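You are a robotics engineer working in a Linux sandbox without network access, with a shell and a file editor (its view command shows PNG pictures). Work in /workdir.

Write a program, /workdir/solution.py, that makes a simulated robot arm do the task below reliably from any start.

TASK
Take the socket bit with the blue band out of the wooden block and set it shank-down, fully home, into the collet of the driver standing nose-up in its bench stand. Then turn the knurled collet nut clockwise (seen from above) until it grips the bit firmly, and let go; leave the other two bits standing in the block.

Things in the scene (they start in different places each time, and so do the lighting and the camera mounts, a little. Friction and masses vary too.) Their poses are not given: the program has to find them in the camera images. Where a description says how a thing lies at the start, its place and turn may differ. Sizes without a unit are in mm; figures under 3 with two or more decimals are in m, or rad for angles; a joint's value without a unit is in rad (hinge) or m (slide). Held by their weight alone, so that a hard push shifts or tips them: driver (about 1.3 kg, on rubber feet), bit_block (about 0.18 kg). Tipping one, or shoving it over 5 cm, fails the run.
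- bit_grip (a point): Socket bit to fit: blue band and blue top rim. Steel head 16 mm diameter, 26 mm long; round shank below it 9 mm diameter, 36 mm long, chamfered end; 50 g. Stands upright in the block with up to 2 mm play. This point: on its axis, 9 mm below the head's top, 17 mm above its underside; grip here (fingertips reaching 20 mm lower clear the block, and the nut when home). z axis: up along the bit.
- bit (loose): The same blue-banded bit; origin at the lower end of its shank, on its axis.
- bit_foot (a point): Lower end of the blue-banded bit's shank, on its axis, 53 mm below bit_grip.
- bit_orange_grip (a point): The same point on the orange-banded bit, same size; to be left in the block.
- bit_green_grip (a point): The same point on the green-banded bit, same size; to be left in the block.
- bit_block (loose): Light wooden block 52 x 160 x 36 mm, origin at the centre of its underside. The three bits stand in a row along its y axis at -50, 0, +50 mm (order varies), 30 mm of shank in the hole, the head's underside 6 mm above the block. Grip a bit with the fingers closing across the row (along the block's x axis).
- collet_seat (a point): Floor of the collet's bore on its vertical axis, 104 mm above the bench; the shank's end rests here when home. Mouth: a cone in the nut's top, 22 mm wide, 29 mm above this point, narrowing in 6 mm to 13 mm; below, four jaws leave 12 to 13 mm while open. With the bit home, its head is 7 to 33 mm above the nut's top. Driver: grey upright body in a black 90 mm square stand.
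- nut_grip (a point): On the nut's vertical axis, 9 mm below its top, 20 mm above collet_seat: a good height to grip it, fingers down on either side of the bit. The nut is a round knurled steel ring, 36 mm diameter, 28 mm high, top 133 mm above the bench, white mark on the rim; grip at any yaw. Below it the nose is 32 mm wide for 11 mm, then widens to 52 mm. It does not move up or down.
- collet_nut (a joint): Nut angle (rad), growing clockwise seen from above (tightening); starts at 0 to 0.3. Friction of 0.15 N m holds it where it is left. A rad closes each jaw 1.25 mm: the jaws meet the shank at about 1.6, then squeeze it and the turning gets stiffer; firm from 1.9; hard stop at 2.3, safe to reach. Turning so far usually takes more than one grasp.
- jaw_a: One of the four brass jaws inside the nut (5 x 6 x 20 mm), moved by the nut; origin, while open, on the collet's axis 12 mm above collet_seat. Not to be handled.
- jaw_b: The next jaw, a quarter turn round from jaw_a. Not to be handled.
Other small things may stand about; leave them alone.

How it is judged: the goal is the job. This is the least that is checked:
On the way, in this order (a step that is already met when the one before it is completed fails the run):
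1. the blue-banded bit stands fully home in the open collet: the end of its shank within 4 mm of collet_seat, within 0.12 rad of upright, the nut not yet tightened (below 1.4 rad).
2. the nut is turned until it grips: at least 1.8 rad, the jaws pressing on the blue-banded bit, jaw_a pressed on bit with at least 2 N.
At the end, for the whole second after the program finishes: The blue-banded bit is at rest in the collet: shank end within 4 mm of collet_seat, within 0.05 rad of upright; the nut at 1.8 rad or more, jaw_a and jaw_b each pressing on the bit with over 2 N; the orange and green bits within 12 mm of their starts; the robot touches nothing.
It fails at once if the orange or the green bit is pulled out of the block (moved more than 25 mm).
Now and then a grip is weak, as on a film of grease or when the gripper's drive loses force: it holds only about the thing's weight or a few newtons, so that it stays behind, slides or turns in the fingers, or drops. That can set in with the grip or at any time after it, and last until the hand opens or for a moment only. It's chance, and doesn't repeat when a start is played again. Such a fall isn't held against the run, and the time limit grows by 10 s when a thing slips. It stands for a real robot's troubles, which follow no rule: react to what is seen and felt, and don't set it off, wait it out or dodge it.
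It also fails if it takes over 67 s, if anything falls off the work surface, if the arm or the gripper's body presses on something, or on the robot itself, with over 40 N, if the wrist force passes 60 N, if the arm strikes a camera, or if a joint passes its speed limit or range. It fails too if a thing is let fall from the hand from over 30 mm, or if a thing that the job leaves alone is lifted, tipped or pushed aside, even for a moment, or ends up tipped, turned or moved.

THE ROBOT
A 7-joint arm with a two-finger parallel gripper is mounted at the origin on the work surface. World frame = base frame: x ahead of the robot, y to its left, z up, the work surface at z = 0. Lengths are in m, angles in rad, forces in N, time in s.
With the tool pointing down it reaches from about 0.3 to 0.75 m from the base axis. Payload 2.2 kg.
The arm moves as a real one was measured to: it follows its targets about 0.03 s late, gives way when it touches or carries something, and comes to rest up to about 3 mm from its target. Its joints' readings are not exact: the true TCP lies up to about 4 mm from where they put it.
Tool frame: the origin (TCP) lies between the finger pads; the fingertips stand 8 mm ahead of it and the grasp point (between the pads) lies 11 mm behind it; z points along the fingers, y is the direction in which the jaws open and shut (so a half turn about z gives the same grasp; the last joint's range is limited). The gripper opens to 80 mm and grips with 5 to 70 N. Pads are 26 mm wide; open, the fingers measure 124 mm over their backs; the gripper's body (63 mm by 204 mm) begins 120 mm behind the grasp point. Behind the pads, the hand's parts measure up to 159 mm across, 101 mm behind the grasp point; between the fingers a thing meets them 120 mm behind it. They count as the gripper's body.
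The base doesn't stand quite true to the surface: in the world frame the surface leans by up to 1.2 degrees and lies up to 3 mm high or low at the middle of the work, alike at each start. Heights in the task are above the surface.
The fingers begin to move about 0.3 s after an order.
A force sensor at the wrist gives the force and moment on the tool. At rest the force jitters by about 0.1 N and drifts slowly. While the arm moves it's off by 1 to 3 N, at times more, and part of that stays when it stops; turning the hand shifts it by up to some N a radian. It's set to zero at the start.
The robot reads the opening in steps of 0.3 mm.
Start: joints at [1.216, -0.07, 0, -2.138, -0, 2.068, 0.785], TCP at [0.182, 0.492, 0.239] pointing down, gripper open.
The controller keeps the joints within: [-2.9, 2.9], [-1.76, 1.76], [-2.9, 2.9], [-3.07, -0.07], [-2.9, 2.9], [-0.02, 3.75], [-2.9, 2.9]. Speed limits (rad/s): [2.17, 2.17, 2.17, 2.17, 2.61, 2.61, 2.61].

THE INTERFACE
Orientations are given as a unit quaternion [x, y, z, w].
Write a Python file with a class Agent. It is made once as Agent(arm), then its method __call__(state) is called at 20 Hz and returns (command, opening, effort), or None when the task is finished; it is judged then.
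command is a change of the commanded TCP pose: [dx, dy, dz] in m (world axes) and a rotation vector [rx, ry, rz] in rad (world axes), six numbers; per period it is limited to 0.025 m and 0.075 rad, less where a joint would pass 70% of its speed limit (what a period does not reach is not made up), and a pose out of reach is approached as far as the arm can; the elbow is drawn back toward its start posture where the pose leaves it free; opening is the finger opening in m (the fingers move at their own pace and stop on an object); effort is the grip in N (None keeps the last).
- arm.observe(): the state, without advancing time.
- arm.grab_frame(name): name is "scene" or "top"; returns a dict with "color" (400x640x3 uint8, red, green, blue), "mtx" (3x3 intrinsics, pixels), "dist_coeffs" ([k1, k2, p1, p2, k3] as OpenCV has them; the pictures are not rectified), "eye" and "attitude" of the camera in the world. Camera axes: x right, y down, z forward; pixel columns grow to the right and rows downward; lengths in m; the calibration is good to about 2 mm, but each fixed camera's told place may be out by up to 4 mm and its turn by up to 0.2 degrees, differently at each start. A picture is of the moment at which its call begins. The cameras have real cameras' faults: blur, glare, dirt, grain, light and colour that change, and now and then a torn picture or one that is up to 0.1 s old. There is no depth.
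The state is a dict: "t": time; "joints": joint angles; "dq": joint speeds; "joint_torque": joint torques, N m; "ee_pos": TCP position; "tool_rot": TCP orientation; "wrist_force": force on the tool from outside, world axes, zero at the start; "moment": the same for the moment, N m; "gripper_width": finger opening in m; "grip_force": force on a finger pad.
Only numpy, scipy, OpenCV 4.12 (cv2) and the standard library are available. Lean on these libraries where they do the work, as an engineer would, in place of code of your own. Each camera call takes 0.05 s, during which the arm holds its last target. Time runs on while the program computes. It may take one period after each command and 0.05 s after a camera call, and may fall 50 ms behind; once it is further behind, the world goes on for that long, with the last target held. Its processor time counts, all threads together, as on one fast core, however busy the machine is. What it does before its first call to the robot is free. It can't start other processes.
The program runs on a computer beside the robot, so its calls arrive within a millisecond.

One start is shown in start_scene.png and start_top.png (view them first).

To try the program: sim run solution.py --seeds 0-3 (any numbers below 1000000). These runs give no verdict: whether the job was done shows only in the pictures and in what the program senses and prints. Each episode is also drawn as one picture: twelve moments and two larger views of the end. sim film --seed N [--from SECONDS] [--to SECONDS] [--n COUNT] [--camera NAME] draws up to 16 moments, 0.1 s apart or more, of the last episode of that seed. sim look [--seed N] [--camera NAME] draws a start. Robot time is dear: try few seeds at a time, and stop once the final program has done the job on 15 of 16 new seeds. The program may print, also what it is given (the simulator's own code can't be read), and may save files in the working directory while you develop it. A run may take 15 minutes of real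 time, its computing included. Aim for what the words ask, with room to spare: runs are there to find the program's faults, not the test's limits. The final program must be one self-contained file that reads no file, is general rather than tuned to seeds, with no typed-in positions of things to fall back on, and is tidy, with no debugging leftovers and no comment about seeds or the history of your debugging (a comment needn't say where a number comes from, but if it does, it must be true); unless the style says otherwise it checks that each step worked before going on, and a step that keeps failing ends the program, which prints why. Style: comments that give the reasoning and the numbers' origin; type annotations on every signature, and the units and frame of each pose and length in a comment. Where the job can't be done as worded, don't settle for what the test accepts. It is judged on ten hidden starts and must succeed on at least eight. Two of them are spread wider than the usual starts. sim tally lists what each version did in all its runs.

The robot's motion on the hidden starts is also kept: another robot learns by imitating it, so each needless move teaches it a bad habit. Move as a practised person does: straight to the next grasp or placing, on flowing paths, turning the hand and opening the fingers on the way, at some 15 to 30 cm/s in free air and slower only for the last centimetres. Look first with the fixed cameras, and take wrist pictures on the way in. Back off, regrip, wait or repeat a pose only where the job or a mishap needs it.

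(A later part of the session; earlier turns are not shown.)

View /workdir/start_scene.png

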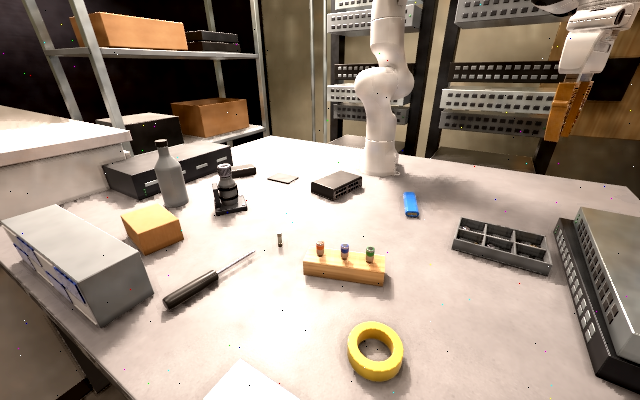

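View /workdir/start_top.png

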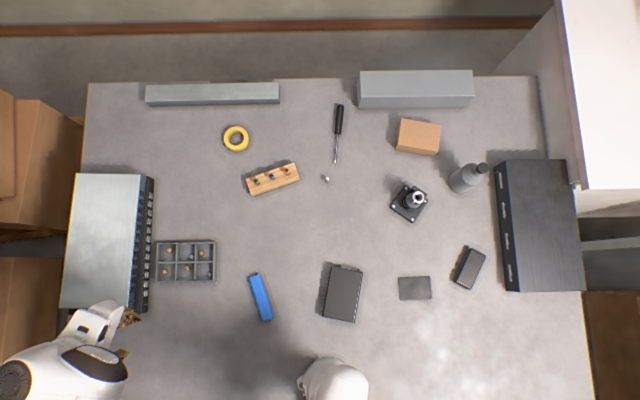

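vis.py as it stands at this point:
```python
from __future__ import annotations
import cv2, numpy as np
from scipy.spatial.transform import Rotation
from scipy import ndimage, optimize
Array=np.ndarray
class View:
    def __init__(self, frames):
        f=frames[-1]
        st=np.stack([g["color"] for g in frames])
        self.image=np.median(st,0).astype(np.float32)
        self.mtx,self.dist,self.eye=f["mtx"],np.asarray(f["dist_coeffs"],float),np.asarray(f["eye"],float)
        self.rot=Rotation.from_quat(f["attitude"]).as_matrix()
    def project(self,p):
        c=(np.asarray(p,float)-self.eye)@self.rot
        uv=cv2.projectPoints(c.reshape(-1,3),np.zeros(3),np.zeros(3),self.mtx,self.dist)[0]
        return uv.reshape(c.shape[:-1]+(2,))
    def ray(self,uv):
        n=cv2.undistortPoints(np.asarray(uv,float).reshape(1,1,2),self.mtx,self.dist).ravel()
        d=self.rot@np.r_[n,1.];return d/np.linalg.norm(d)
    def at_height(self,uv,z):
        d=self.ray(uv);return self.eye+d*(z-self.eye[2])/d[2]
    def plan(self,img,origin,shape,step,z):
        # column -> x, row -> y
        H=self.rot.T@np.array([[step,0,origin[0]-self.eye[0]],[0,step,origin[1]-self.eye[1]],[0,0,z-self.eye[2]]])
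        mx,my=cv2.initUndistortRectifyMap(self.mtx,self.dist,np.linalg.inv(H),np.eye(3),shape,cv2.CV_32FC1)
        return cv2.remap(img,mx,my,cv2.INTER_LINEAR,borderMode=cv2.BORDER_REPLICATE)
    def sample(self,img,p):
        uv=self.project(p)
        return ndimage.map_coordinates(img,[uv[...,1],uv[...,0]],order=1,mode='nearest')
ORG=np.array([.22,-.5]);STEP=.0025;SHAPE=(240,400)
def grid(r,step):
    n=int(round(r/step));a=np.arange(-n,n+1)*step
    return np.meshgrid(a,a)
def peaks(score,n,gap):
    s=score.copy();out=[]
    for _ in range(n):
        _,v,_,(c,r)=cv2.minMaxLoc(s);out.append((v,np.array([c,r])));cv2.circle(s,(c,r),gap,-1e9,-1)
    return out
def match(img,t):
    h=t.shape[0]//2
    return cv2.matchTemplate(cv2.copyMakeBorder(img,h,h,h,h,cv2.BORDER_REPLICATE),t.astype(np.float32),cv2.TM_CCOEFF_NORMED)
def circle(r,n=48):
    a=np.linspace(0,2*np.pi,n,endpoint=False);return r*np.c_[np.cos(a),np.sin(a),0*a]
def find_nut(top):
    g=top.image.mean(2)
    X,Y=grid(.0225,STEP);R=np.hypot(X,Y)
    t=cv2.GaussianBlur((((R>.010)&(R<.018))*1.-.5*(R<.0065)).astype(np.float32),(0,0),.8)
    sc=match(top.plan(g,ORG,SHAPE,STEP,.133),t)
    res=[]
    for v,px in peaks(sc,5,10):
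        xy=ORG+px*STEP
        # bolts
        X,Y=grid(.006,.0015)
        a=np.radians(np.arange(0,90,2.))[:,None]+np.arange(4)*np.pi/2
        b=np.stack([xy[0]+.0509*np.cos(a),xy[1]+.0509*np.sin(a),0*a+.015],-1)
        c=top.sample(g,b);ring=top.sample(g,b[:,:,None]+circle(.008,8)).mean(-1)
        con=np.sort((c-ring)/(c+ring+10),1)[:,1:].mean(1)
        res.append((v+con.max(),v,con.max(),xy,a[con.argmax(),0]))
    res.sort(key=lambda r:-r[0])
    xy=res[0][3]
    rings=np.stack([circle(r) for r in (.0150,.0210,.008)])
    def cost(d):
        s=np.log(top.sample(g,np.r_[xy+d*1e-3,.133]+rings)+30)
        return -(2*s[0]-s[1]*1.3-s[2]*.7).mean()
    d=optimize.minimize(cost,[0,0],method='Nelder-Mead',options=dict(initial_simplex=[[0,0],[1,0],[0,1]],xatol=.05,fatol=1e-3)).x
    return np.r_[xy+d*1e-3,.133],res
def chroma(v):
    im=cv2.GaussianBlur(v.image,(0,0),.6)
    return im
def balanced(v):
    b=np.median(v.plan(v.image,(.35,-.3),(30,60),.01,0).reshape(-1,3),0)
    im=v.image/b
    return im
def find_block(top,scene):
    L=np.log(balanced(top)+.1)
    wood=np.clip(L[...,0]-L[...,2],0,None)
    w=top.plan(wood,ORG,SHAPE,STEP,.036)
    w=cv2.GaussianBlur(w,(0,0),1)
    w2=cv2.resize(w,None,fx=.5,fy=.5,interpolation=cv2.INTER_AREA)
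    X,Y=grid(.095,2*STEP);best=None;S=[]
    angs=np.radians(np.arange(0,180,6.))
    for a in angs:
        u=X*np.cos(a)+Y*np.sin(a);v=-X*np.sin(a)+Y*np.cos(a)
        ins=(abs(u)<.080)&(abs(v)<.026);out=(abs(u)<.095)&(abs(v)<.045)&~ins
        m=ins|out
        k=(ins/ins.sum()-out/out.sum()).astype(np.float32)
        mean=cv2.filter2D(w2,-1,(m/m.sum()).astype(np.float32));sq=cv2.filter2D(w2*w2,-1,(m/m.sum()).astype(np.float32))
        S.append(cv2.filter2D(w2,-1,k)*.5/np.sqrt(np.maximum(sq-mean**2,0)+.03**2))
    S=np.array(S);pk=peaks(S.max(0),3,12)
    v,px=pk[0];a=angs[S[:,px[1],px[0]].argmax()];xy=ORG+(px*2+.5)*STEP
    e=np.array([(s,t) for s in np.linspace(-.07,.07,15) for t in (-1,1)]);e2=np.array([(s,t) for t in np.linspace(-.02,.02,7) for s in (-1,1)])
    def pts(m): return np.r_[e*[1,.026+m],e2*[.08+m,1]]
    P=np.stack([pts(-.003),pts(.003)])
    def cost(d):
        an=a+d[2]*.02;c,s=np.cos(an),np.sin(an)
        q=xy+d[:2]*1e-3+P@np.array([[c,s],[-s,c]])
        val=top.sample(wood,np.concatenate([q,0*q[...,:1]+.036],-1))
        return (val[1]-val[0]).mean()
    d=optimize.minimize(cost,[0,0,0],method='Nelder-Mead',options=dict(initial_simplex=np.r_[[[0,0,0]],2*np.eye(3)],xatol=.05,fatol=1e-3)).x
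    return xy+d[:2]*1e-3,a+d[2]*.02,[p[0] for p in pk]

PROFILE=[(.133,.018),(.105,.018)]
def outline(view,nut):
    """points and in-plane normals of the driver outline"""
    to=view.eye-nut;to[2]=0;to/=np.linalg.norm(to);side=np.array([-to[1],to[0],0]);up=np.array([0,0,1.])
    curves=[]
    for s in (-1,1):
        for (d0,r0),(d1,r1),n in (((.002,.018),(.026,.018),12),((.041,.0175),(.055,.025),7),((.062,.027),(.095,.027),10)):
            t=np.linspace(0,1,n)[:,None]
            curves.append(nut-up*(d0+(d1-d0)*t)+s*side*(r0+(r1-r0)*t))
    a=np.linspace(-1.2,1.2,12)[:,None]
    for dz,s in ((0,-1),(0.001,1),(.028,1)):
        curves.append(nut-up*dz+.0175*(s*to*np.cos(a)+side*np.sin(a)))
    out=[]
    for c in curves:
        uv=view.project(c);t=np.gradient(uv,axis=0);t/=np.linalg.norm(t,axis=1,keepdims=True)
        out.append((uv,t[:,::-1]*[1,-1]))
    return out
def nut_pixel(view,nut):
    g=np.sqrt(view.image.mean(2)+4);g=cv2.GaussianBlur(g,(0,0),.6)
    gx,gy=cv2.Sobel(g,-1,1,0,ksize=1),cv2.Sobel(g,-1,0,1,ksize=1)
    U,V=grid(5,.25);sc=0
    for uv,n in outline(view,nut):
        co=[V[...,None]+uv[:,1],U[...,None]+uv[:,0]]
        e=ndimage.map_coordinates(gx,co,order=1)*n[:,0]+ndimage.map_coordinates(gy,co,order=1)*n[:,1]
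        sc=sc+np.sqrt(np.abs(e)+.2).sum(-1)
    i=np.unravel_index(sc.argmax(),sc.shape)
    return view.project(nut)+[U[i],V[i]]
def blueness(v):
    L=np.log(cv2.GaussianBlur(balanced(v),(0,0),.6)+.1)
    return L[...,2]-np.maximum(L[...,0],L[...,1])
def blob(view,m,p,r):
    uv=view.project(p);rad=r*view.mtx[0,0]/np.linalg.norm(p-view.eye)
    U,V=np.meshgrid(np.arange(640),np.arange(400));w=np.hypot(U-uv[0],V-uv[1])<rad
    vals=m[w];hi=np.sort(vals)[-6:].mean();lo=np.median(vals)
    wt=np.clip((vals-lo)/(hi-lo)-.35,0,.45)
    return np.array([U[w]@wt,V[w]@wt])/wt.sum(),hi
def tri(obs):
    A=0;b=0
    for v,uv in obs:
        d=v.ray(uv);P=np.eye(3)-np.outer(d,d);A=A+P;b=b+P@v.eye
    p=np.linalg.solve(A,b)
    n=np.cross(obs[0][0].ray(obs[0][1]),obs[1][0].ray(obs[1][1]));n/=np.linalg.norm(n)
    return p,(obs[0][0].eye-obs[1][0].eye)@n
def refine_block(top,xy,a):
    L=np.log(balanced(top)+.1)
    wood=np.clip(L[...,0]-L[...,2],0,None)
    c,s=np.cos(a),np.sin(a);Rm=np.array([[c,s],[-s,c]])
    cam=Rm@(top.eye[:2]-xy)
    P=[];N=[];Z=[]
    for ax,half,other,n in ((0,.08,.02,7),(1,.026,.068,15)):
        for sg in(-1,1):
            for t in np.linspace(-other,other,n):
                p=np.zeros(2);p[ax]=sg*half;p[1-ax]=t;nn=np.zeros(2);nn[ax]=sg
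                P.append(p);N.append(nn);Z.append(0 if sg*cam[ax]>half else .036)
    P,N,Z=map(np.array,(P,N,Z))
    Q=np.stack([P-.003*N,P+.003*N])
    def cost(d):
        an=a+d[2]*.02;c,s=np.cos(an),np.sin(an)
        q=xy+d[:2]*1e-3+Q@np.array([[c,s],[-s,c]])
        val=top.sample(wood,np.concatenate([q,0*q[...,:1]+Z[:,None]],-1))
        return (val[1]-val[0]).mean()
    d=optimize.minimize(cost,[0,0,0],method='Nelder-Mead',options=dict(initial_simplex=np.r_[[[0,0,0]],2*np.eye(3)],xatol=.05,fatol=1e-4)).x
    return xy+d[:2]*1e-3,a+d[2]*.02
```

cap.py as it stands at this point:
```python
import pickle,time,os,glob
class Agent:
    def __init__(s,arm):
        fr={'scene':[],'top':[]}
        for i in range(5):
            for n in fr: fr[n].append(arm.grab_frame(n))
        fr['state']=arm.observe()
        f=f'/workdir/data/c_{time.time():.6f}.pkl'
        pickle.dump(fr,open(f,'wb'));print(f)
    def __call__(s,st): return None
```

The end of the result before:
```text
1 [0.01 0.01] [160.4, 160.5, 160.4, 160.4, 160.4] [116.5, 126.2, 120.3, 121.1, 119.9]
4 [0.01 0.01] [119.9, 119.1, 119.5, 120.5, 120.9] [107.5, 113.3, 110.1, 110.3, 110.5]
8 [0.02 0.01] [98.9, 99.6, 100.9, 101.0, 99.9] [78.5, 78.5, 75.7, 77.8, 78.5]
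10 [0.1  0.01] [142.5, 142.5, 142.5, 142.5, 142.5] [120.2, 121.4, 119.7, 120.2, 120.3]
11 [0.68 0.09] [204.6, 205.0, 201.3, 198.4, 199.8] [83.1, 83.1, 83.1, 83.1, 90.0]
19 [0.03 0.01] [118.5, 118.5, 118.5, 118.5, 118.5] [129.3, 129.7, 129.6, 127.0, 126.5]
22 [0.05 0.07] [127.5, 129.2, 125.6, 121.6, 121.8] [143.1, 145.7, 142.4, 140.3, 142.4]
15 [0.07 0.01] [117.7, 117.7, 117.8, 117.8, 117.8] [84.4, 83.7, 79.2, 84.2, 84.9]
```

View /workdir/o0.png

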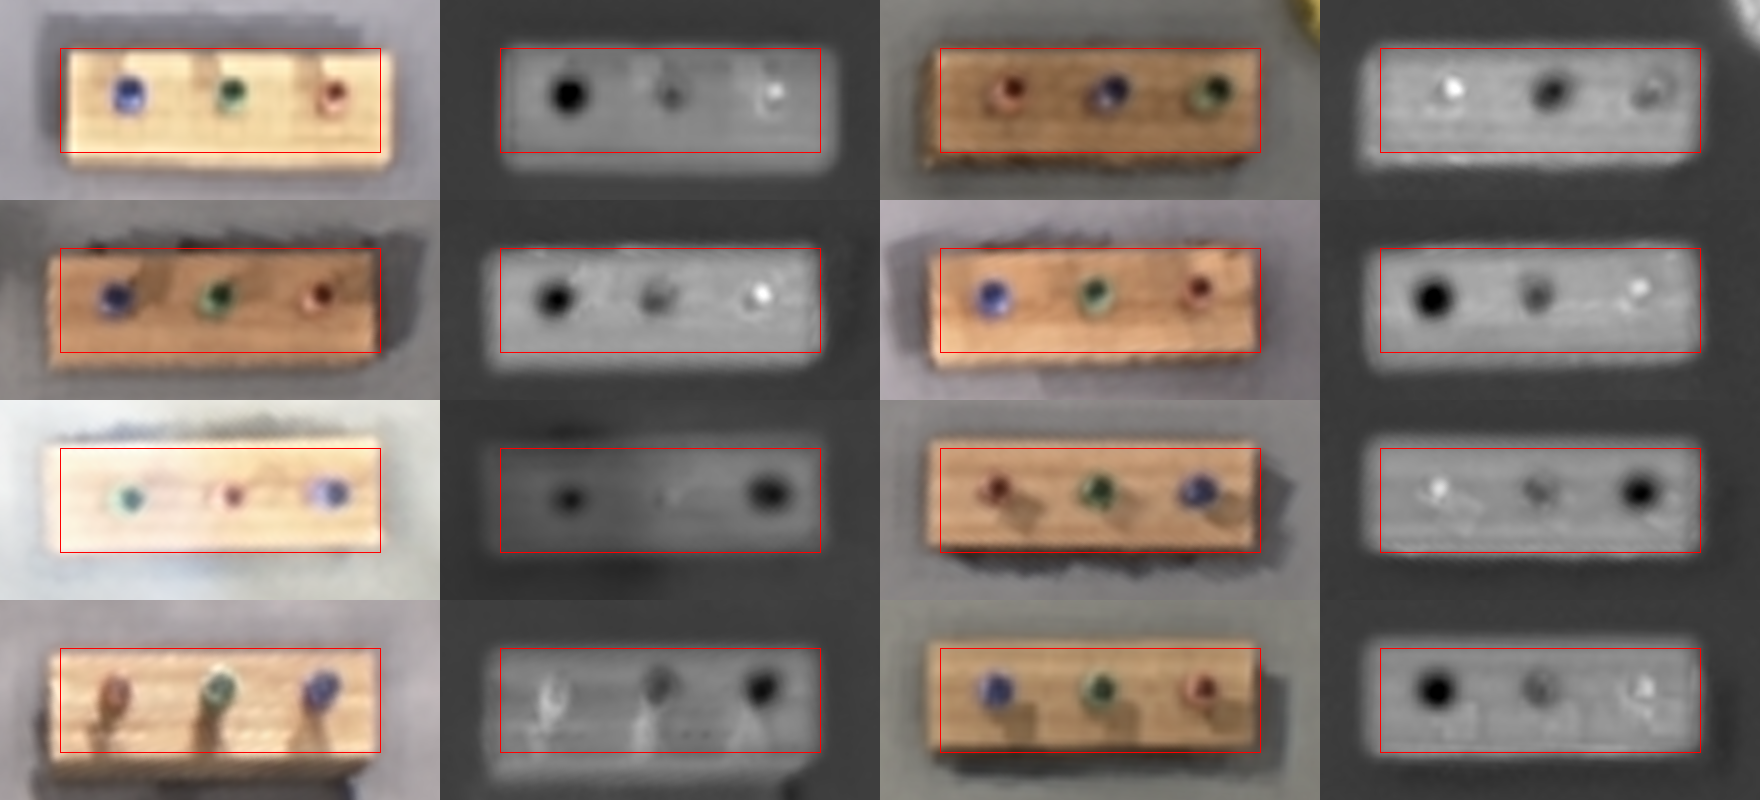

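```bash
cd /workdir; cat > draft.py <<'E'
exec(open('/workdir/vis.py').read().replace('from __future__ import annotations',''))
import pickle,time
from scipy.interpolate import BPoly
DT=.05;UP=np.array([0,0,1.])
def down(yaw): return Rotation.from_euler('z',yaw)*Rotation.from_euler('x',np.pi)
def fuse(obs,z):
    A=np.outer(UP,UP)*.6;b=UP*z*.6
    for v,uv in obs:
        d=v.ray(uv);P=np.eye(3)-np.outer(d,d);A=A+P;b=b+P@v.eye
    return np.linalg.solve(A,b)
class Agent:
    def __init__(s,arm):
        s.arm=arm;s.st=arm.observe();s.log=[];s.ph='';s.pics=[]
        s.cmd=s.st['ee_pos']-UP*-.011;s.rot=Rotation.from_quat(s.st['tool_rot']);s.open=.08;s.eff=30
        s.g=s.run()
    def __call__(s,st):
        s.st=st;s.log.append((s.ph,st,s.cmd.copy()))
        r=next(s.g,None)
        if r is None:
            f=f'/workdir/data/c_{time.time():.6f}.pkl';pickle.dump((s.log,s.pics),open(f,'wb'));print(f)
        return r
    @property
    def pos(s): return s.st['ee_pos']+.011*UP
    def step(s,p=None,rot=None):
        p=s.cmd if p is None else p;rot=s.rot if rot is None else rot
        c=np.r_[p-s.cmd,(rot*s.rot.inv()).as_rotvec()];s.cmd=p.copy();s.rot=rot
        return c,s.open,s.eff
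    def glide(s,pts,rot=None,v=.28):
        d=np.r_[0,np.cumsum(np.linalg.norm(np.diff(pts,axis=0),axis=1))];L=d[-1];x=0;sp=0
        r0=s.rot;rv=((rot or r0)*r0.inv()).as_rotvec()
        while x<L:
            sp=min(v,sp+.8*DT,np.sqrt(2*.4*(L-x))+.005);x=min(L,x+sp*DT);u=min(1,x/L/.8);u=u*u*(3-2*u)
            yield s.step(np.array([np.interp(x,d,c) for c in pts.T]),Rotation.from_rotvec(rv*u)*r0)
    def wait(s,n):
        for i in range(n): yield s.step()
    def pic(s): s.pics.append((s.ph,s.st,s.arm.grab_frame('scene'),s.arm.grab_frame('top')))
    def run(s):
        fr={n:[s.arm.grab_frame(n) for _ in range(3)] for n in('top','scene')}
        top,sc=View(fr['top']),View(fr['scene'])
        nut,res=find_nut(top);xy,a,pk=find_block(top,sc)
        nut=fuse([(top,top.project(nut)),(sc,nut_pixel(sc,nut))],.133)
        bits=np.array([np.r_[xy+k*.05*np.array([np.cos(a),np.sin(a)]),.062] for k in(-1,0,1)])
        mt,ms=blueness(top),blueness(sc)
        bt=[blob(top,mt,b,.016) for b in bits];k=np.argmax([x[1] for x in bt])
        b0=top.at_height(bt[k][0],.063)
        bit=fuse([(top,bt[k][0]),(sc,blob(sc,ms,b0-.004*UP,.017)[0])],.059)
        print(bit,nut,a,s.arm.observe()['t'])
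        B=lambda *p:BPoly(np.array(p)[:,None],[0,1])(np.linspace(0,1,60))
        g=bit+.003*UP;s.ph='reach';s.open=.045
        yield from s.glide(np.r_[B(s.cmd,(s.cmd+g)/2*[1,1,0]+.24*UP,g+.13*UP,g+.04*UP),[g]],down(a))
        s.ph='settle';yield from s.wait(4)
        for i in range(8): yield s.step(s.cmd+.3*(g-s.pos))
        s.pic();s.ph='close';s.open=0
        yield from s.wait(20);s.pic()
        s.ph='carry';h=nut+(.056+.012)*UP;c=s.cmd
        yield from s.glide(np.r_[[c],B(c+.04*UP,c+.16*UP,h+.06*UP,h)])
        s.ph='hover';yield from s.wait(4)
        for i in range(8): yield s.step(s.cmd+.3*(h-s.pos))
        s.pic();s.ph='insert';f0=s.st['wrist_force']
        for i in range(70):
            f=s.st['wrist_force']-f0
            if f[2]>8:break
            yield s.step(s.cmd-UP*.0012)
        print('seat',s.pos-nut)
        s.ph='seated';yield from s.wait(5);s.pic()
        s.ph='open';s.open=.056;yield from s.wait(14);s.pic()
        s.ph='down';yield from s.glide(np.array([s.cmd,np.r_[s.cmd[:2],nut[2]-.007]]))
        s.ph='close2';s.open=0;s.eff=40;yield from s.wait(20)
        s.ph='turn';m0=s.st['moment'][2]
        for i in range(64):
            if abs(s.st['moment'][2]-m0)>.9:break
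            yield s.step(rot=Rotation.from_rotvec(-.04*UP)*s.rot)
        s.ph='turned';yield from s.wait(5)
        s.ph='open2';s.open=.06;yield from s.wait(14);s.pic()
        s.ph='up';yield from s.glide(np.array([s.cmd,s.cmd+.08*UP]))
E
cat > go.sh <<'E'
sim run $1 --seeds $2 > run.log; grep -v /workdir/data/c_ run.log; python3 - <<'P'
import re,os
for b in re.split(r'(?m)^(?=seed \d+:)',open('run.log').read()):
    m=re.match(r'seed (\d+):.*?(/workdir/data/c_\S+)',b,re.S)
    if m: os.rename(m[2],f'data/r{m[1]}.pkl')
P
E
cat > show.py <<'E'
import pickle,sys,numpy as np
from scipy.spatial.transform import Rotation as R
np.set_printoptions(precision=2,suppress=True,linewidth=200,floatmode='fixed')
log,pics=pickle.load(open(f'data/r{sys.argv[1]}.pkl','rb'));k=int(sys.argv[2]);phs=sys.argv[3:]
for i,(ph,st,c) in enumerate(log):
    if i%k==0 and (not phs or ph in phs):
        r=R.from_quat(st['tool_rot']);p=st['ee_pos']-r.apply([0,0,.011])
        print(f"{st['t']:.2f} {ph:7s}",p*1e3,(c-p)*1e3,'F',st['wrist_force'],'M',st['moment'],f"w{st['gripper_width']*1e3:.1f} g{st['grip_force']:.0f} q7 {st['joints'][6]:.2f}",r.apply([0,0,1])[:2]*1e3)
E
bash go.sh draft.py 0-1; python3 show.py 0 2
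```

```text
seed 0: ran (18.75 s, 0.5 s of it while the program computed)
  peaks (forces smoothed over 0.04 s; joint_speed as a share of its limit): {'wrist_N': 7.83, 'joint_speed': 0.4}
  printed:
    [0.66233166 0.21264043 0.06254848] [ 0.45281706 -0.12512758  0.13693123] 1.822896283807624 0.8
    seat [-0.00105109  0.00025961  0.02863653]
seed 1: ran (18.42 s, 0.47 s of it while the program computed)
  peaks (forces smoothed over 0.04 s; joint_speed as a share of its limit): {'wrist_N': 11.65, 'joint_speed': 0.35}
  printed:
    [0.57116342 0.03455351 0.05629737] [ 0.60554891 -0.16680174  0.13028617] 1.5742398778599354 0.775
    seat [-0.00095375  0.00020148  0.0257142 ]
seed 0 drawn, picture: /workdir/pics/film_26_0.png
seed 1 drawn, picture: /workdir/pics/film_26_1.png
2 run
0.00         [182.13 491.35 249.29] [-0.01 -0.02  0.00] F [0.00 0.00 0.00] M [-0.00 -0.00 -0.01] w80.5 g0 q7 0.79 [-0.62 -1.65]
0.90 reach   [183.75 490.73 249.28] [ 3.55 -2.41 -0.20] F [-1.53  0.40 -0.02] M [0.08 0.17 0.00] w80.5 g0 q7 0.78 [-0.75 -1.62]
1.00 reach   [193.37 486.07 248.71] [ 6.03 -4.77 -0.16] F [-1.47  1.32 -0.48] M [0.12 0.21 0.02] w80.5 g0 q7 0.76 [-1.53 -2.78]
1.10 reach   [212.39 475.25 247.77] [ 6.02 -4.99 -0.15] F [-0.89  0.71 -0.43] M [0.08 0.10 0.00] w80.5 g0 q7 0.72 [-1.71 -3.99]
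1.20 reach   [236.88 460.74 246.85] [ 5.73 -4.51 -0.66] F [ 0.29  1.12 -0.35] M [ 0.03  0.01 -0.02] w74.3 g0 q7 0.65 [-1.38 -3.06]
1.30 reach   [262.26 445.49 245.33] [ 4.52 -3.29 -0.81] F [-1.03  0.06 -0.42] M [ 0.02 -0.06 -0.00] w64.8 g0 q7 0.57 [-1.63 -2.30]
1.40 reach   [285.48 431.10 243.86] [ 5.46 -2.92 -1.30] F [-0.75  1.39 -0.50] M [0.02 0.03 0.00] w55.0 g0 q7 0.48 [-1.12 -1.26]
1.50 reach   [308.45 416.82 241.83] [ 6.63 -2.65 -1.49] F [-1.01  1.15  0.08] M [0.02 0.08 0.01] w46.7 g0 q7 0.39 [-0.41 -0.48]
1.60 reach   [332.68 402.42 238.72] [ 6.52 -2.25 -0.91] F [-1.30  1.07  0.08] M [ 0.02  0.04 -0.01] w45.1 g0 q7 0.30 [ 0.13 -0.40]
1.70 reach   [357.38 388.25 235.77] [ 5.90 -2.06 -0.81] F [-1.63  0.29 -0.19] M [ 0.00  0.04 -0.00] w45.1 g0 q7 0.20 [ 1.76 -1.46]
1.80 reach   [381.57 373.96 232.85] [ 5.77 -1.73 -1.07] F [-2.56  0.62 -0.30] M [0.01 0.05 0.01] w44.9 g0 q7 0.09 [ 3.95 -3.45]
1.90 reach   [405.22 359.97 229.44] [ 6.14 -1.68 -1.25] F [-2.00 -0.04  0.01] M [-0.00  0.09  0.01] w44.9 g0 q7 -0.01 [ 4.00 -3.33]
2.00 reach   [429.14 345.93 225.47] [ 6.19 -1.55 -1.27] F [-2.68  0.00  0.07] M [ 0.01  0.07 -0.01] w44.9 g0 q7 -0.11 [ 3.99 -3.21]
2.10 reach   [452.99 332.02 221.03] [ 6.25 -1.51 -1.29] F [-3.29  0.13  0.57] M [-0.00  0.08  0.01] w44.9 g0 q7 -0.22 [ 4.01 -3.28]
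2.20 reach   [476.64 318.23 216.16] [ 6.43 -1.56 -1.43] F [-4.39 -0.23  0.14] M [0.02 0.10 0.01] w44.9 g0 q7 -0.31 [ 3.99 -3.25]
2.30 reach   [500.22 304.44 210.70] [ 6.57 -1.53 -1.60] F [-3.73  0.82  0.63] M [0.01 0.10 0.01] w44.9 g0 q7 -0.41 [ 3.95 -3.21]
2.40 reach   [523.72 290.70 204.48] [ 6.64 -1.47 -1.80] F [-3.86 -0.27 -0.65] M [0.01 0.10 0.00] w44.9 g0 q7 -0.49 [ 3.88 -3.14]
2.50 reach   [547.20 277.05 197.38] [ 6.53 -1.39 -2.01] F [-4.48 -0.36 -0.34] M [-0.01  0.11 -0.00] w44.9 g0 q7 -0.57 [ 4.36 -2.98]
2.60 reach   [570.61 263.34 189.18] [ 6.20 -1.07 -2.30] F [-4.55 -1.07 -0.08] M [-0.00  0.10  0.00] w44.9 g0 q7 -0.64 [ 5.41 -3.02]
2.70 reach   [593.47 250.08 179.53] [ 5.93 -0.92 -2.71] F [-4.39  0.21 -0.57] M [-0.01  0.11  0.00] w44.9 g0 q7 -0.70 [ 6.34 -2.88]
2.80 reach   [615.34 237.36 167.94] [ 5.83 -0.83 -3.36] F [-3.60 -0.47 -0.55] M [-0.01  0.09  0.01] w44.9 g0 q7 -0.74 [ 6.16 -2.92]
2.90 reach   [635.53 225.14 153.60] [ 5.69 -0.25 -4.65] F [-3.60 -1.10  0.94] M [-0.03  0.06  0.01] w44.9 g0 q7 -0.77 [ 3.93 -3.67]
3.00 reach   [652.53 214.81 135.21] [ 3.83  1.29 -5.96] F [-4.01 -2.34  1.11] M [-0.09 -0.01 -0.00] w44.9 g0 q7 -0.80 [ 0.02 -4.09]
3.10 reach   [662.79 209.31 112.77] [-0.59  3.40 -4.46] F [-2.08 -0.80  0.30] M [-0.17 -0.11 -0.01] w44.9 g0 q7 -0.81 [-1.99 -3.54]
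3.20 reach   [663.60 210.58  91.82] [-1.27  2.07 -1.41] F [-4.20 -1.25 -1.33] M [-0.07  0.06 -0.01] w44.9 g0 q7 -0.81 [-3.18 -3.15]
3.30 reach   [661.84 214.01  78.17] [ 0.49 -1.37 -1.23] F [-4.71  0.00 -1.00] M [ 0.08  0.15 -0.00] w44.9 g0 q7 -0.81 [-1.56 -1.53]
3.40 reach   [661.71 213.93  69.64] [ 0.62 -1.29 -1.55] F [-4.87 -0.45 -0.06] M [-0.01  0.13 -0.00] w44.9 g0 q7 -0.81 [-1.20  0.46]
3.50 reach   [662.58 212.23  64.30] [-0.25  0.41  1.25] F [-4.18 -0.47 -1.32] M [-0.08  0.10 -0.00] w44.9 g0 q7 -0.81 [-1.09  1.06]
3.60 settle  [663.02 212.44  64.24] [-0.69  0.20  1.31] F [-4.57 -0.40 -0.59] M [-0.06  0.11 -0.01] w44.9 g0 q7 -0.81 [0.02 1.70]
3.70 settle  [663.21 213.57  65.61] [-0.88 -0.93 -0.06] F [-4.44 -0.23  0.15] M [0.00 0.09 0.01] w44.9 g0 q7 -0.80 [1.71 2.03]
3.80 settle  [663.08 213.38  65.46] [-1.28 -1.34  0.03] F [-4.29 -0.32 -0.06] M [-0.02  0.10  0.01] w44.9 g0 q7 -0.80 [1.23 1.54]
3.90 settle  [662.73 212.19  64.93] [-1.34 -0.43  0.71] F [-4.22 -0.84 -0.60] M [-0.06  0.10  0.02] w44.9 g0 q7 -0.80 [-0.32  1.21]
4.00 settle  [662.44 212.14  65.45] [-1.23 -0.04  0.52] F [-4.65 -0.40 -0.23] M [-0.06  0.09  0.01] w44.9 g0 q7 -0.79 [-0.49  1.60]
4.10 settle  [662.28 213.11  66.13] [-1.11 -0.87 -0.24] F [-4.33 -0.24  0.12] M [ 0.00  0.09 -0.01] w44.9 g0 q7 -0.79 [0.13 1.74]
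4.30 close   [661.96 212.74  65.67] [-0.79 -0.50  0.23] F [-4.14 -0.42 -0.14] M [-0.03  0.11  0.01] w44.9 g0 q7 -0.79 [-0.82  1.25]
4.40 close   [661.98 212.84  65.57] [-0.81 -0.60  0.33] F [-4.34 -0.27 -0.16] M [-0.03  0.09 -0.00] w44.9 g0 q7 -0.78 [-0.73  1.33]
4.50 close   [662.00 212.83  65.59] [-0.83 -0.59  0.31] F [-4.14 -0.33 -0.26] M [-0.03  0.08  0.01] w44.9 g0 q7 -0.78 [-0.74  1.32]
4.60 close   [662.01 212.80  65.64] [-0.84 -0.57  0.25] F [-4.16 -0.29 -0.22] M [-0.03  0.09  0.01] w38.7 g0 q7 -0.78 [-0.77  1.36]
4.70 close   [662.01 212.82  65.65] [-0.84 -0.59  0.25] F [-4.30 -0.28 -0.14] M [-0.02  0.09  0.01] w29.4 g0 q7 -0.78 [-0.79  1.37]
4.80 close   [662.00 212.84  65.61] [-0.83 -0.60  0.28] F [-4.10 -0.29 -0.28] M [-0.02  0.08  0.01] w19.3 g0 q7 -0.78 [-0.83  1.35]
4.90 close   [662.05 212.86  65.68] [-0.88 -0.62  0.21] F [-4.14 -0.33 -0.43] M [-0.02  0.11 -0.01] w12.6 g30 q7 -0.77 [-0.59  1.41]
5.00 close   [662.03 212.84  65.63] [-0.86 -0.61  0.26] F [-4.39 -0.32 -0.10] M [-0.04  0.11 -0.00] w12.6 g30 q7 -0.77 [-0.70  1.42]
5.10 close   [662.02 212.85  65.63] [-0.85 -0.61  0.26] F [-4.32 -0.37 -0.26] M [-0.03  0.10  0.01] w12.6 g30 q7 -0.77 [-0.75  1.42]
5.20 close   [662.01 212.86  65.63] [-0.85 -0.62  0.26] F [-4.39 -0.33 -0.36] M [-0.02  0.08  0.00] w12.6 g30 q7 -0.77 [-0.79  1.41]
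5.40 carry   [662.48 212.97  67.12] [-1.31 -0.73  4.77] F [-4.81 -0.13 -2.62] M [-0.05  0.21  0.00] w12.6 g30 q7 -0.77 [1.02 1.74]
5.50 carry   [663.03 213.17  76.64] [-1.86 -0.94  9.26] F [-4.84 -0.79 -2.97] M [-0.03  0.12  0.00] w12.6 g30 q7 -0.76 [4.27 2.19]
5.60 carry   [663.41 213.21  98.30] [-2.30 -1.07  9.59] F [-4.22 -0.05 -1.69] M [-0.02  0.08  0.01] w12.6 g30 q7 -0.76 [6.39 3.27]
5.70 carry   [661.92 211.01 127.53] [-4.94 -5.55  6.94] F [-3.41  0.67 -0.18] M [0.15 0.02 0.01] w12.6 g30 q7 -0.76 [6.09 3.53]
5.80 carry   [654.65 199.23 154.35] [-7.04 -8.94  1.56] F [-2.77  1.21  1.16] M [ 0.22 -0.02 -0.00] w12.6 g30 q7 -0.77 [2.62 1.86]
5.90 carry   [642.75 177.92 171.88] [-6.93 -6.74  0.70] F [-3.76 -1.46  1.03] M [0.02 0.03 0.02] w12.6 g30 q7 -0.79 [-0.15  1.82]
6.00 carry   [628.99 155.15 183.89] [-6.12 -4.92  1.97] F [-3.16 -0.14 -0.14] M [-0.08  0.09  0.01] w12.6 g30 q7 -0.82 [-3.21  1.44]
6.10 carry   [615.40 134.49 195.17] [-6.09 -6.22  1.53] F [-3.68  0.51 -0.07] M [0.04 0.07 0.02] w12.6 g30 q7 -0.84 [-3.27  1.24]
6.20 carry   [601.33 112.61 205.07] [-5.95 -6.90  0.62] F [-4.24 -0.07  0.08] M [0.04 0.07 0.01] w12.6 g30 q7 -0.87 [-3.27  1.01]
6.30 carry   [586.97  88.84 212.69] [-5.77 -6.08  0.49] F [-5.05 -1.32 -0.34] M [-0.02  0.10  0.01] w12.6 g30 q7 -0.90 [-3.73  1.16]
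6.40 carry   [572.61  65.27 218.79] [-5.75 -5.74  0.56] F [-4.37 -0.40 -1.15] M [-0.03  0.09  0.02] w12.6 g30 q7 -0.93 [-3.72  1.39]
6.50 carry   [558.01  42.23 224.02] [-5.62 -6.14  0.34] F [-5.30 -0.55 -0.99] M [-0.01  0.08 -0.00] w12.6 g30 q7 -0.97 [-3.72  1.42]
6.60 carry   [543.27  18.73 228.27] [-5.45 -6.22 -0.01] F [-4.59 -0.80 -0.69] M [-0.02  0.07  0.01] w12.6 g30 q7 -1.00 [-3.70  1.50]
6.70 carry   [528.47  -5.24 231.26] [-5.29 -5.97 -0.25] F [-2.73 -0.46  0.22] M [-0.02  0.07 -0.00] w12.6 g30 q7 -1.04 [-3.70  1.71]
6.80 carry   [513.63 -29.06 233.01] [-5.15 -5.93 -0.50] F [-4.50 -0.66 -0.76] M [-0.01  0.09  0.01] w12.6 g30 q7 -1.08 [-3.71  1.87]
6.90 carry   [498.75 -52.77 233.44] [-4.98 -6.04 -0.95] F [-4.66 -0.37  1.15] M [-0.01  0.09  0.01] w12.6 g30 q7 -1.12 [-3.73  1.99]
7.00 carry   [484.14 -76.05 232.22] [-3.99 -4.81 -1.55] F [-4.48 -0.75 -0.01] M [-0.09  0.12  0.00] w12.6 g30 q7 -1.16 [-3.60  2.35]
7.10 carry   [471.51 -95.93 229.07] [-2.61 -3.15 -2.01] F [-4.53 -0.81  0.38] M [-0.12  0.16  0.00] w12.6 g30 q7 -1.20 [-3.04  2.96]
7.20 carry   [ 462.08 -110.48  223.87] [-1.82 -2.60 -2.36] F [-4.89 -0.80 -0.18] M [-0.11  0.14 -0.00] w12.6 g30 q7 -1.23 [-3.01  2.98]
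7.30 carry   [ 455.70 -120.42  216.74] [-0.95 -1.57 -2.65] F [-4.31 -1.48 -0.86] M [-0.16  0.09  0.00] w12.6 g30 q7 -1.25 [-3.16  2.89]
7.40 carry   [ 451.98 -125.07  209.14] [ 0.94  0.12 -2.39] F [-4.98 -1.08 -0.16] M [-0.14  0.18  0.01] w12.6 g30 q7 -1.26 [-1.62  2.90]
7.50 hover   [ 451.83 -125.14  203.79] [0.98 0.01 1.14] F [-4.44 -0.49 -1.66] M [-0.05  0.13 -0.00] w12.6 g30 q7 -1.26 [-0.85  0.77]
7.60 hover   [ 453.09 -124.18  203.80] [-0.28 -0.95  1.14] F [-4.19  0.30 -0.76] M [ 0.05  0.11 -0.01] w12.6 g30 q7 -1.26 [ 0.16 -1.48]
7.70 hover   [ 453.73 -125.02  204.76] [-1.16 -0.32  0.32] F [-3.91 -0.20 -0.60] M [-0.01  0.05  0.00] w12.6 g30 q7 -1.26 [ 2.17 -1.88]
7.80 hover   [ 453.13 -125.82  204.78] [-1.03  0.61  0.39] F [-4.06 -0.30 -0.80] M [-0.04  0.11 -0.01] w12.6 g30 q7 -1.27 [ 0.96 -2.29]
7.90 hover   [ 453.19 -125.20  204.89] [-1.27  0.36  0.35] F [-4.08 -0.02 -0.62] M [0.01 0.09 0.02] w12.6 g30 q7 -1.27 [ 0.84 -2.17]
8.00 hover   [ 453.20 -124.65  204.88] [-1.53 -0.26  0.39] F [-4.09 -0.07 -0.69] M [ 0.02  0.09 -0.00] w12.6 g30 q7 -1.27 [ 0.69 -2.31]
8.20 insert  [ 452.64 -125.45  204.67] [-1.09  0.41 -0.58] F [-4.00 -0.48 -0.38] M [-0.04  0.07  0.01] w12.6 g30 q7 -1.27 [ 0.20 -2.07]
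8.30 insert  [ 451.49 -124.65  203.27] [ 0.07 -0.39 -1.59] F [-4.14 -0.40 -0.37] M [0.00 0.13 0.01] w12.6 g30 q7 -1.27 [-2.12 -1.05]
8.40 insert  [ 451.05 -124.47  200.90] [ 0.51 -0.57 -1.62] F [-4.48 -0.49 -0.15] M [-0.00  0.11  0.00] w12.6 g30 q7 -1.27 [-1.47 -1.18]
8.50 insert  [ 451.16 -124.76  198.12] [ 0.39 -0.28 -1.24] F [-4.16 -0.35 -0.62] M [-0.03  0.10  0.01] w12.6 g30 q7 -1.27 [-1.39 -1.33]
8.60 insert  [ 451.35 -124.77  195.62] [ 0.21 -0.27 -1.14] F [-4.13 -0.62 -0.80] M [-0.03  0.09 -0.01] w12.6 g30 q7 -1.27 [-1.71 -1.29]
8.70 insert  [ 451.36 -124.66  193.40] [ 0.19 -0.38 -1.32] F [-4.30 -0.60 -0.49] M [-0.02  0.10 -0.00] w12.6 g30 q7 -1.28 [-1.58 -1.29]
8.80 insert  [ 451.25 -124.67  191.07] [ 0.31 -0.37 -1.39] F [-4.09 -0.35 -0.71] M [-0.01  0.09 -0.01] w12.6 g30 q7 -1.28 [-1.55 -1.27]
8.90 insert  [ 451.25 -124.71  188.61] [ 0.31 -0.33 -1.33] F [-4.34 -0.57 -0.73] M [-0.02  0.10  0.01] w12.6 g30 q7 -1.28 [-1.57 -1.29]
9.00 insert  [ 451.30 -124.70  186.17] [ 0.26 -0.34 -1.29] F [-4.42 -0.75 -0.32] M [-0.00  0.10  0.01] w12.6 g30 q7 -1.28 [-1.61 -1.30]
9.10 insert  [ 451.30 -124.68  183.81] [ 0.25 -0.36 -1.33] F [-4.60 -0.56 -0.65] M [-0.00  0.10 -0.00] w12.6 g30 q7 -1.28 [-1.60 -1.30]
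9.20 insert  [ 451.28 -124.69  181.43] [ 0.27 -0.35 -1.35] F [-4.24 -0.74 -0.58] M [-0.01  0.11  0.01] w12.6 g30 q7 -1.28 [-1.59 -1.29]
9.30 insert  [ 451.27 -124.70  179.02] [ 0.28 -0.34 -1.34] F [-4.28 -0.60 -0.64] M [-0.01  0.10 -0.00] w12.6 g30 q7 -1.28 [-1.61 -1.29]
9.40 insert  [ 451.29 -124.68  176.62] [ 0.27 -0.35 -1.34] F [-4.43 -0.45 -0.45] M [-0.02  0.09  0.01] w12.6 g30 q7 -1.28 [-1.62 -1.30]
9.50 insert  [ 451.29 -124.69  174.23] [ 0.26 -0.35 -1.35] F [-4.38 -0.45 -0.73] M [-0.00  0.09  0.01] w12.6 g30 q7 -1.29 [-1.62 -1.30]
9.60 insert  [ 451.29 -124.69  171.84] [ 0.27 -0.35 -1.36] F [-4.00 -0.72 -0.15] M [-0.02  0.09  0.01] w12.6 g30 q7 -1.29 [-1.61 -1.30]
9.70 insert  [ 451.29 -124.69  169.44] [ 0.27 -0.35 -1.36] F [-4.21 -0.65 -0.62] M [-0.01  0.09 -0.01] w12.6 g30 q7 -1.29 [-1.63 -1.30]
9.80 insert  [ 451.29 -124.69  167.05] [ 0.26 -0.35 -1.37] F [-4.27 -0.51 -0.52] M [-0.01  0.10  0.02] w12.6 g30 q7 -1.29 [-1.63 -1.30]
9.90 insert  [ 451.90 -124.91  165.75] [-0.34 -0.13 -2.47] F [-5.98 -0.20  3.85] M [0.03 0.63 0.01] w12.6 g30 q7 -1.29 [ 0.29 -2.03]
10.00 insert  [ 451.76 -124.85  165.57] [-0.21 -0.19 -4.69] F [-5.81 -0.37  7.35] M [ 0.01  0.61 -0.01] w12.6 g30 q7 -1.29 [ 0.16 -1.62]
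10.10 seated  [ 451.85 -124.92  165.53] [-0.30 -0.12 -4.65] F [-6.07 -0.29  7.79] M [0.05 0.67 0.01] w12.6 g30 q7 -1.29 [ 0.58 -1.81]
10.20 seated  [ 451.84 -124.90  165.54] [-0.29 -0.14 -4.66] F [-5.99 -0.30  7.71] M [0.03 0.65 0.00] w12.6 g30 q7 -1.29 [ 0.57 -1.82]
10.40 open    [ 451.84 -124.89  165.54] [-0.29 -0.15 -4.66] F [-6.01 -0.24  7.69] M [0.04 0.65 0.01] w12.6 g30 q7 -1.29 [ 0.59 -1.79]
10.50 open    [ 451.84 -124.89  165.54] [-0.29 -0.15 -4.66] F [-5.88 -0.18  7.76] M [0.03 0.63 0.01] w12.6 g30 q7 -1.29 [ 0.55 -1.88]
10.60 open    [ 451.84 -124.89  165.54] [-0.28 -0.15 -4.66] F [-5.75 -0.18  7.81] M [ 0.05  0.64 -0.01] w12.6 g30 q7 -1.29 [ 0.56 -1.83]
10.70 open    [ 451.80 -124.88  165.36] [-0.24 -0.16 -4.48] F [-4.28 -0.52  3.67] M [0.00 0.19 0.00] w15.0 g2 q7 -1.29 [ 0.44 -1.78]
10.80 open    [ 451.11 -124.61  162.00] [ 0.44 -0.43 -1.12] F [-4.84 -0.81 -0.44] M [-0.01  0.13  0.00] w23.5 g0 q7 -1.29 [-1.88 -1.07]
10.90 open    [ 451.56 -124.77  160.40] [-0.00 -0.27  0.48] F [-4.23 -0.34 -0.32] M [-0.01  0.11  0.00] w33.5 g0 q7 -1.29 [-1.12 -1.72]
11.00 open    [ 451.94 -124.87  160.74] [-0.38 -0.17  0.14] F [-4.03 -0.36 -0.23] M [-0.01  0.09  0.01] w43.3 g0 q7 -1.29 [-0.21 -1.78]
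11.20 down    [ 451.88 -124.87  160.70] [-0.33 -0.17 -1.82] F [-4.21 -0.32  0.14] M [-0.02  0.07  0.01] w55.7 g0 q7 -1.29 [-0.30 -1.72]
11.30 down    [ 451.05 -124.46  156.61] [ 0.50 -0.58 -7.73] F [-4.81 -0.81  2.19] M [ 0.01  0.10 -0.02] w56.0 g0 q7 -1.30 [-1.86 -0.70]
11.40 down    [ 450.40 -124.35  142.57] [ 1.15 -0.69 -5.35] F [-4.37 -0.77 -0.41] M [0.00 0.13 0.01] w56.0 g0 q7 -1.30 [-3.57 -0.45]
11.50 down    [ 451.01 -124.74  129.08] [ 0.54 -0.30  1.28] F [-4.41 -0.55 -2.97] M [-0.02  0.12  0.01] w56.0 g0 q7 -1.30 [-3.56 -1.53]
11.60 close2  [ 452.20 -125.04  126.97] [-0.65 -0.00  2.96] F [-4.59 -0.30 -0.84] M [-0.01  0.14  0.01] w56.0 g0 q7 -1.30 [-0.71 -2.22]
11.70 close2  [ 452.92 -125.14  130.07] [-1.37  0.10 -0.14] F [-4.20 -0.68  0.53] M [-0.02  0.06  0.01] w56.0 g0 q7 -1.30 [ 3.31 -2.65]
11.80 close2  [ 452.23 -124.95  130.58] [-0.68 -0.09 -0.65] F [-4.01 -0.41 -0.23] M [-0.03  0.10 -0.00] w56.0 g0 q7 -1.30 [ 1.54 -2.12]
11.90 close2  [ 452.14 -124.91  130.51] [-0.59 -0.13 -0.58] F [-3.98 -0.47 -0.28] M [-0.01  0.09  0.01] w53.9 g0 q7 -1.30 [ 1.35 -2.15]
12.00 close2  [ 452.14 -124.92  130.51] [-0.59 -0.12 -0.58] F [-4.18 -0.45 -0.17] M [-0.03  0.12  0.01] w45.1 g0 q7 -1.30 [ 1.35 -2.16]
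12.10 close2  [ 449.15 -125.78  129.83] [2.40 0.74 0.10] F [-11.47  -1.77   5.26] M [-0.44  2.37 -0.03] w35.3 g4 q7 -1.30 [-6.88  0.08]
12.20 close2  [ 448.80 -125.70  129.91] [2.76 0.66 0.02] F [-7.13 -2.22 -0.44] M [-0.57  1.09 -0.04] w33.5 g40 q7 -1.30 [-7.50  0.88]
12.30 close2  [ 448.86 -125.71  129.89] [2.70 0.67 0.04] F [-8.17 -1.75  0.30] M [-0.50  1.31 -0.05] w33.5 g40 q7 -1.30 [-7.22  0.70]
12.40 close2  [ 448.86 -125.70  129.89] [2.70 0.66 0.04] F [-8.16 -1.83  0.39] M [-0.52  1.35 -0.05] w33.5 g40 q7 -1.30 [-7.25  0.58]
12.50 close2  [ 448.86 -125.70  129.90] [2.69 0.66 0.04] F [-7.95 -1.90  0.35] M [-0.52  1.31 -0.07] w33.5 g40 q7 -1.30 [-7.26  0.48]
12.60 turn    [ 448.83 -125.76  129.89] [2.72 0.72 0.04] F [-7.40 -0.59  0.54] M [-0.31  1.22  0.25] w33.5 g40 q7 -1.29 [-7.12  1.10]
12.70 turn    [ 448.91 -125.71  129.91] [2.64 0.67 0.02] F [-6.74 -2.04 -0.59] M [-0.51  1.11  0.18] w33.5 g40 q7 -1.20 [-6.55  2.21]
12.80 turn    [ 449.23 -125.59  129.89] [2.32 0.55 0.04] F [-5.72 -0.87 -0.46] M [-0.44  0.98  0.19] w33.5 g40 q7 -1.12 [-5.48  1.60]
12.90 turn    [ 449.29 -125.59  129.91] [2.26 0.55 0.02] F [-4.45 -0.95 -1.63] M [-0.37  0.77  0.18] w33.5 g40 q7 -1.04 [-5.31  1.33]
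13.00 turn    [ 449.38 -125.60  129.91] [2.17 0.56 0.02] F [-3.32 -1.19 -1.36] M [-0.32  0.69  0.17] w33.5 g40 q7 -0.96 [-4.98  1.08]
13.10 turn    [ 449.47 -125.62  129.91] [2.08 0.58 0.02] F [-2.50 -0.25 -1.77] M [-0.29  0.62  0.17] w33.5 g40 q7 -0.88 [-4.71  0.96]
13.20 turn    [ 449.56 -125.63  129.91] [1.99 0.59 0.02] F [-2.04 -0.82 -1.22] M [-0.30  0.57  0.18] w33.5 g40 q7 -0.80 [-4.42  0.95]
13.30 turn    [ 449.65 -125.65  129.91] [1.90 0.61 0.02] F [-0.80 -1.19 -1.99] M [-0.29  0.53  0.18] w33.5 g40 q7 -0.72 [-4.13  0.89]
13.40 turn    [ 449.74 -125.69  129.91] [1.81 0.65 0.02] F [-0.43 -1.06 -1.74] M [-0.31  0.46  0.15] w33.5 g40 q7 -0.65 [-3.83  0.82]
13.50 turn    [ 449.83 -125.73  129.91] [1.73 0.69 0.02] F [-0.01 -1.07 -1.79] M [-0.31  0.39  0.16] w33.5 g40 q7 -0.57 [-3.54  0.75]
13.60 turn    [ 449.92 -125.78  129.91] [1.64 0.74 0.02] F [ 0.96 -1.64 -2.21] M [-0.34  0.32  0.17] w33.5 g40 q7 -0.49 [-3.25  0.66]
13.70 turn    [ 450.00 -125.83  129.91] [1.55 0.79 0.02] F [ 1.67 -2.13 -2.00] M [-0.37  0.27  0.15] w33.5 g40 q7 -0.41 [-2.96  0.55]
13.80 turn    [ 450.07 -125.89  129.91] [1.48 0.85 0.02] F [ 1.98 -2.98 -1.39] M [-0.37  0.20  0.16] w33.5 g40 q7 -0.33 [-2.71  0.43]
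13.90 turn    [ 450.14 -125.96  129.91] [1.41 0.92 0.02] F [ 2.33 -2.99 -1.78] M [-0.42  0.16  0.16] w33.5 g40 q7 -0.25 [-2.45  0.30]
14.00 turn    [ 450.21 -126.03  129.92] [1.34 0.99 0.02] F [ 3.29 -2.87 -1.44] M [-0.44  0.09  0.17] w33.5 g40 q7 -0.17 [-2.21  0.18]
14.10 turn    [ 450.27 -126.11  129.91] [1.28 1.07 0.02] F [ 3.59 -3.53 -1.32] M [-0.51  0.06  0.14] w33.5 g40 q7 -0.09 [-1.99  0.04]
14.20 turn    [ 450.33 -126.19  129.92] [1.23 1.15 0.01] F [ 4.28 -4.20 -2.00] M [-0.52 -0.01  0.14] w33.5 g40 q7 -0.01 [-1.77 -0.10]
14.30 turn    [ 450.38 -126.28  129.92] [1.17 1.24 0.01] F [ 4.71 -4.70 -1.98] M [-0.59 -0.02  0.14] w33.5 g40 q7 0.07 [-1.56 -0.25]
14.40 turn    [ 450.43 -126.37  129.93] [1.12 1.33 0.00] F [ 5.40 -6.27 -2.32] M [-0.65 -0.07  0.14] w33.5 g40 q7 0.15 [-1.35 -0.40]
14.50 turn    [ 450.46 -126.47  129.93] [1.09 1.43 0.00] F [ 5.54 -5.82 -1.82] M [-0.73 -0.10  0.11] w33.5 g40 q7 0.23 [-1.17 -0.56]
14.60 turn    [ 450.45 -126.47  129.91] [1.10 1.43 0.02] F [ 5.30 -6.80 -1.31] M [-0.84 -0.02  0.12] w33.5 g40 q7 0.31 [-1.17 -0.66]
14.70 turn    [ 450.47 -126.58  129.93] [1.08 1.55 0.01] F [ 5.61 -7.13 -2.15] M [-0.73 -0.06  0.12] w33.5 g40 q7 0.39 [-1.05 -0.80]
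14.80 turn    [ 450.46 -126.53  129.91] [1.09 1.49 0.02] F [ 5.19 -7.93 -0.64] M [-0.79  0.08  0.12] w33.5 g40 q7 0.47 [-1.11 -0.86]
14.90 turn    [ 450.44 -126.64  129.91] [1.11 1.60 0.02] F [ 5.22 -8.85 -1.20] M [-0.85 -0.02  0.13] w33.5 g40 q7 0.55 [-1.12 -0.99]
15.00 turn    [ 450.49 -126.51  129.91] [1.07 1.47 0.02] F [ 4.92 -8.90 -0.84] M [-0.77  0.09  0.13] w33.5 g40 q7 0.63 [-1.11 -1.07]
15.10 turn    [ 450.55 -126.28  129.91] [1.01 1.24 0.02] F [ 4.93 -8.60  0.24] M [-0.77  0.10  0.15] w33.5 g40 q7 0.71 [-1.15 -1.18]
15.20 turn    [ 450.55 -126.27  129.91] [1.01 1.24 0.02] F [ 5.23 -9.93  0.08] M [-0.81  0.11  0.13] w33.5 g40 q7 0.79 [-1.18 -1.26]
15.30 turn    [ 450.55 -126.26  129.91] [1.00 1.22 0.02] F [  4.84 -10.32  -0.04] M [-0.80  0.13  0.13] w33.5 g40 q7 0.87 [-1.20 -1.35]
15.40 turn    [ 450.58 -126.16  129.91] [0.98 1.12 0.03] F [  4.79 -10.63   0.70] M [-0.77  0.17  0.15] w33.5 g40 q7 0.95 [-1.23 -1.42]
15.50 turn    [ 450.61 -126.06  129.90] [0.95 1.02 0.03] F [  4.63 -11.08   1.05] M [-0.72  0.18  0.15] w33.5 g40 q7 1.03 [-1.25 -1.49]
15.60 turn    [ 450.78 -125.49  129.91] [0.78 0.45 0.02] F [  5.29 -11.02   0.87] M [-0.53  0.06  0.17] w33.5 g40 q7 1.11 [-1.12 -1.10]
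15.70 turn    [ 450.91 -125.00  129.91] [ 0.64 -0.04  0.02] F [  4.85 -10.48   0.96] M [-0.42  0.06  0.16] w33.5 g40 q7 1.19 [-1.10 -1.03]
15.80 turned  [ 450.99 -124.69  129.91] [ 0.56 -0.35  0.03] F [  3.81 -12.12   1.01] M [-0.86  0.26  0.06] w33.5 g40 q7 1.25 [-1.10 -1.00]
15.90 turned  [ 450.99 -124.72  129.91] [ 0.57 -0.32  0.02] F [  4.02 -11.73   0.79] M [-0.68  0.19  0.05] w33.5 g40 q7 1.25 [-1.16 -1.23]
16.00 turned  [ 450.99 -124.72  129.91] [ 0.56 -0.32  0.02] F [  4.05 -11.70   0.91] M [-0.67  0.18  0.06] w33.5 g40 q7 1.25 [-1.15 -1.24]
16.10 open2   [ 450.99 -124.72  129.91] [ 0.56 -0.32  0.02] F [  4.13 -11.65   1.00] M [-0.66  0.18  0.07] w33.5 g40 q7 1.25 [-1.16 -1.24]
16.20 open2   [ 450.99 -124.72  129.91] [ 0.56 -0.32  0.02] F [  3.99 -11.72   0.83] M [-0.66  0.18  0.04] w33.5 g40 q7 1.25 [-1.15 -1.23]
16.30 open2   [ 450.99 -124.72  129.91] [ 0.56 -0.32  0.02] F [  4.03 -11.75   0.80] M [-0.66  0.18  0.05] w33.5 g40 q7 1.25 [-1.16 -1.23]
16.40 open2   [ 451.21 -124.61  130.05] [ 0.34 -0.43 -0.12] F [  4.07 -10.67  -0.17] M [-0.20 -0.16 -0.11] w39.7 g0 q7 1.25 [-0.75 -1.34]
16.50 open2   [ 451.28 -124.34  130.05] [ 0.27 -0.69 -0.12] F [  4.54 -10.41  -0.12] M [-0.20 -0.18 -0.12] w49.0 g0 q7 1.25 [-0.75 -1.34]
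16.60 open2   [ 451.27 -124.39  130.05] [ 0.28 -0.65 -0.12] F [  4.47 -10.59  -0.06] M [-0.20 -0.17 -0.11] w57.8 g0 q7 1.25 [-0.72 -1.27]
16.70 open2   [ 451.25 -124.46  130.05] [ 0.30 -0.58 -0.12] F [  4.46 -10.52  -0.13] M [-0.22 -0.18 -0.11] w59.9 g0 q7 1.25 [-0.70 -1.19]
16.90 up      [ 451.93 -124.60  131.28] [-0.37 -0.44  4.65] F [  5.12 -10.54  -1.34] M [-0.21 -0.19 -0.12] w60.1 g0 q7 1.25 [ 1.41 -1.78]
17.00 up      [ 452.99 -125.10  140.87] [-1.44  0.06  9.07] F [  4.72 -10.92  -2.05] M [-0.21 -0.20 -0.10] w60.1 g0 q7 1.25 [ 4.43 -3.08]
17.10 up      [ 453.33 -125.38  162.07] [-1.78  0.34  8.11] F [  5.53 -10.68  -0.03] M [-0.23 -0.21 -0.11] w60.1 g0 q7 1.25 [ 5.98 -4.55]
17.20 up      [ 452.61 -125.01  185.69] [-1.06 -0.03  1.73] F [  4.98 -11.17   1.30] M [-0.22 -0.19 -0.11] w60.1 g0 q7 1.25 [ 6.56 -4.90]
17.30 up      [ 451.63 -124.57  199.97] [-0.08 -0.47  0.24] F [  3.81 -10.34   1.07] M [-0.20 -0.16 -0.10] w60.1 g0 q7 1.25 [ 4.37 -4.20]
17.40 up      [ 451.95 -124.75  206.67] [-0.40 -0.29  1.63] F [  4.33 -10.80   0.04] M [-0.22 -0.17 -0.12] w60.1 g0 q7 1.25 [ 2.62 -3.65]
```

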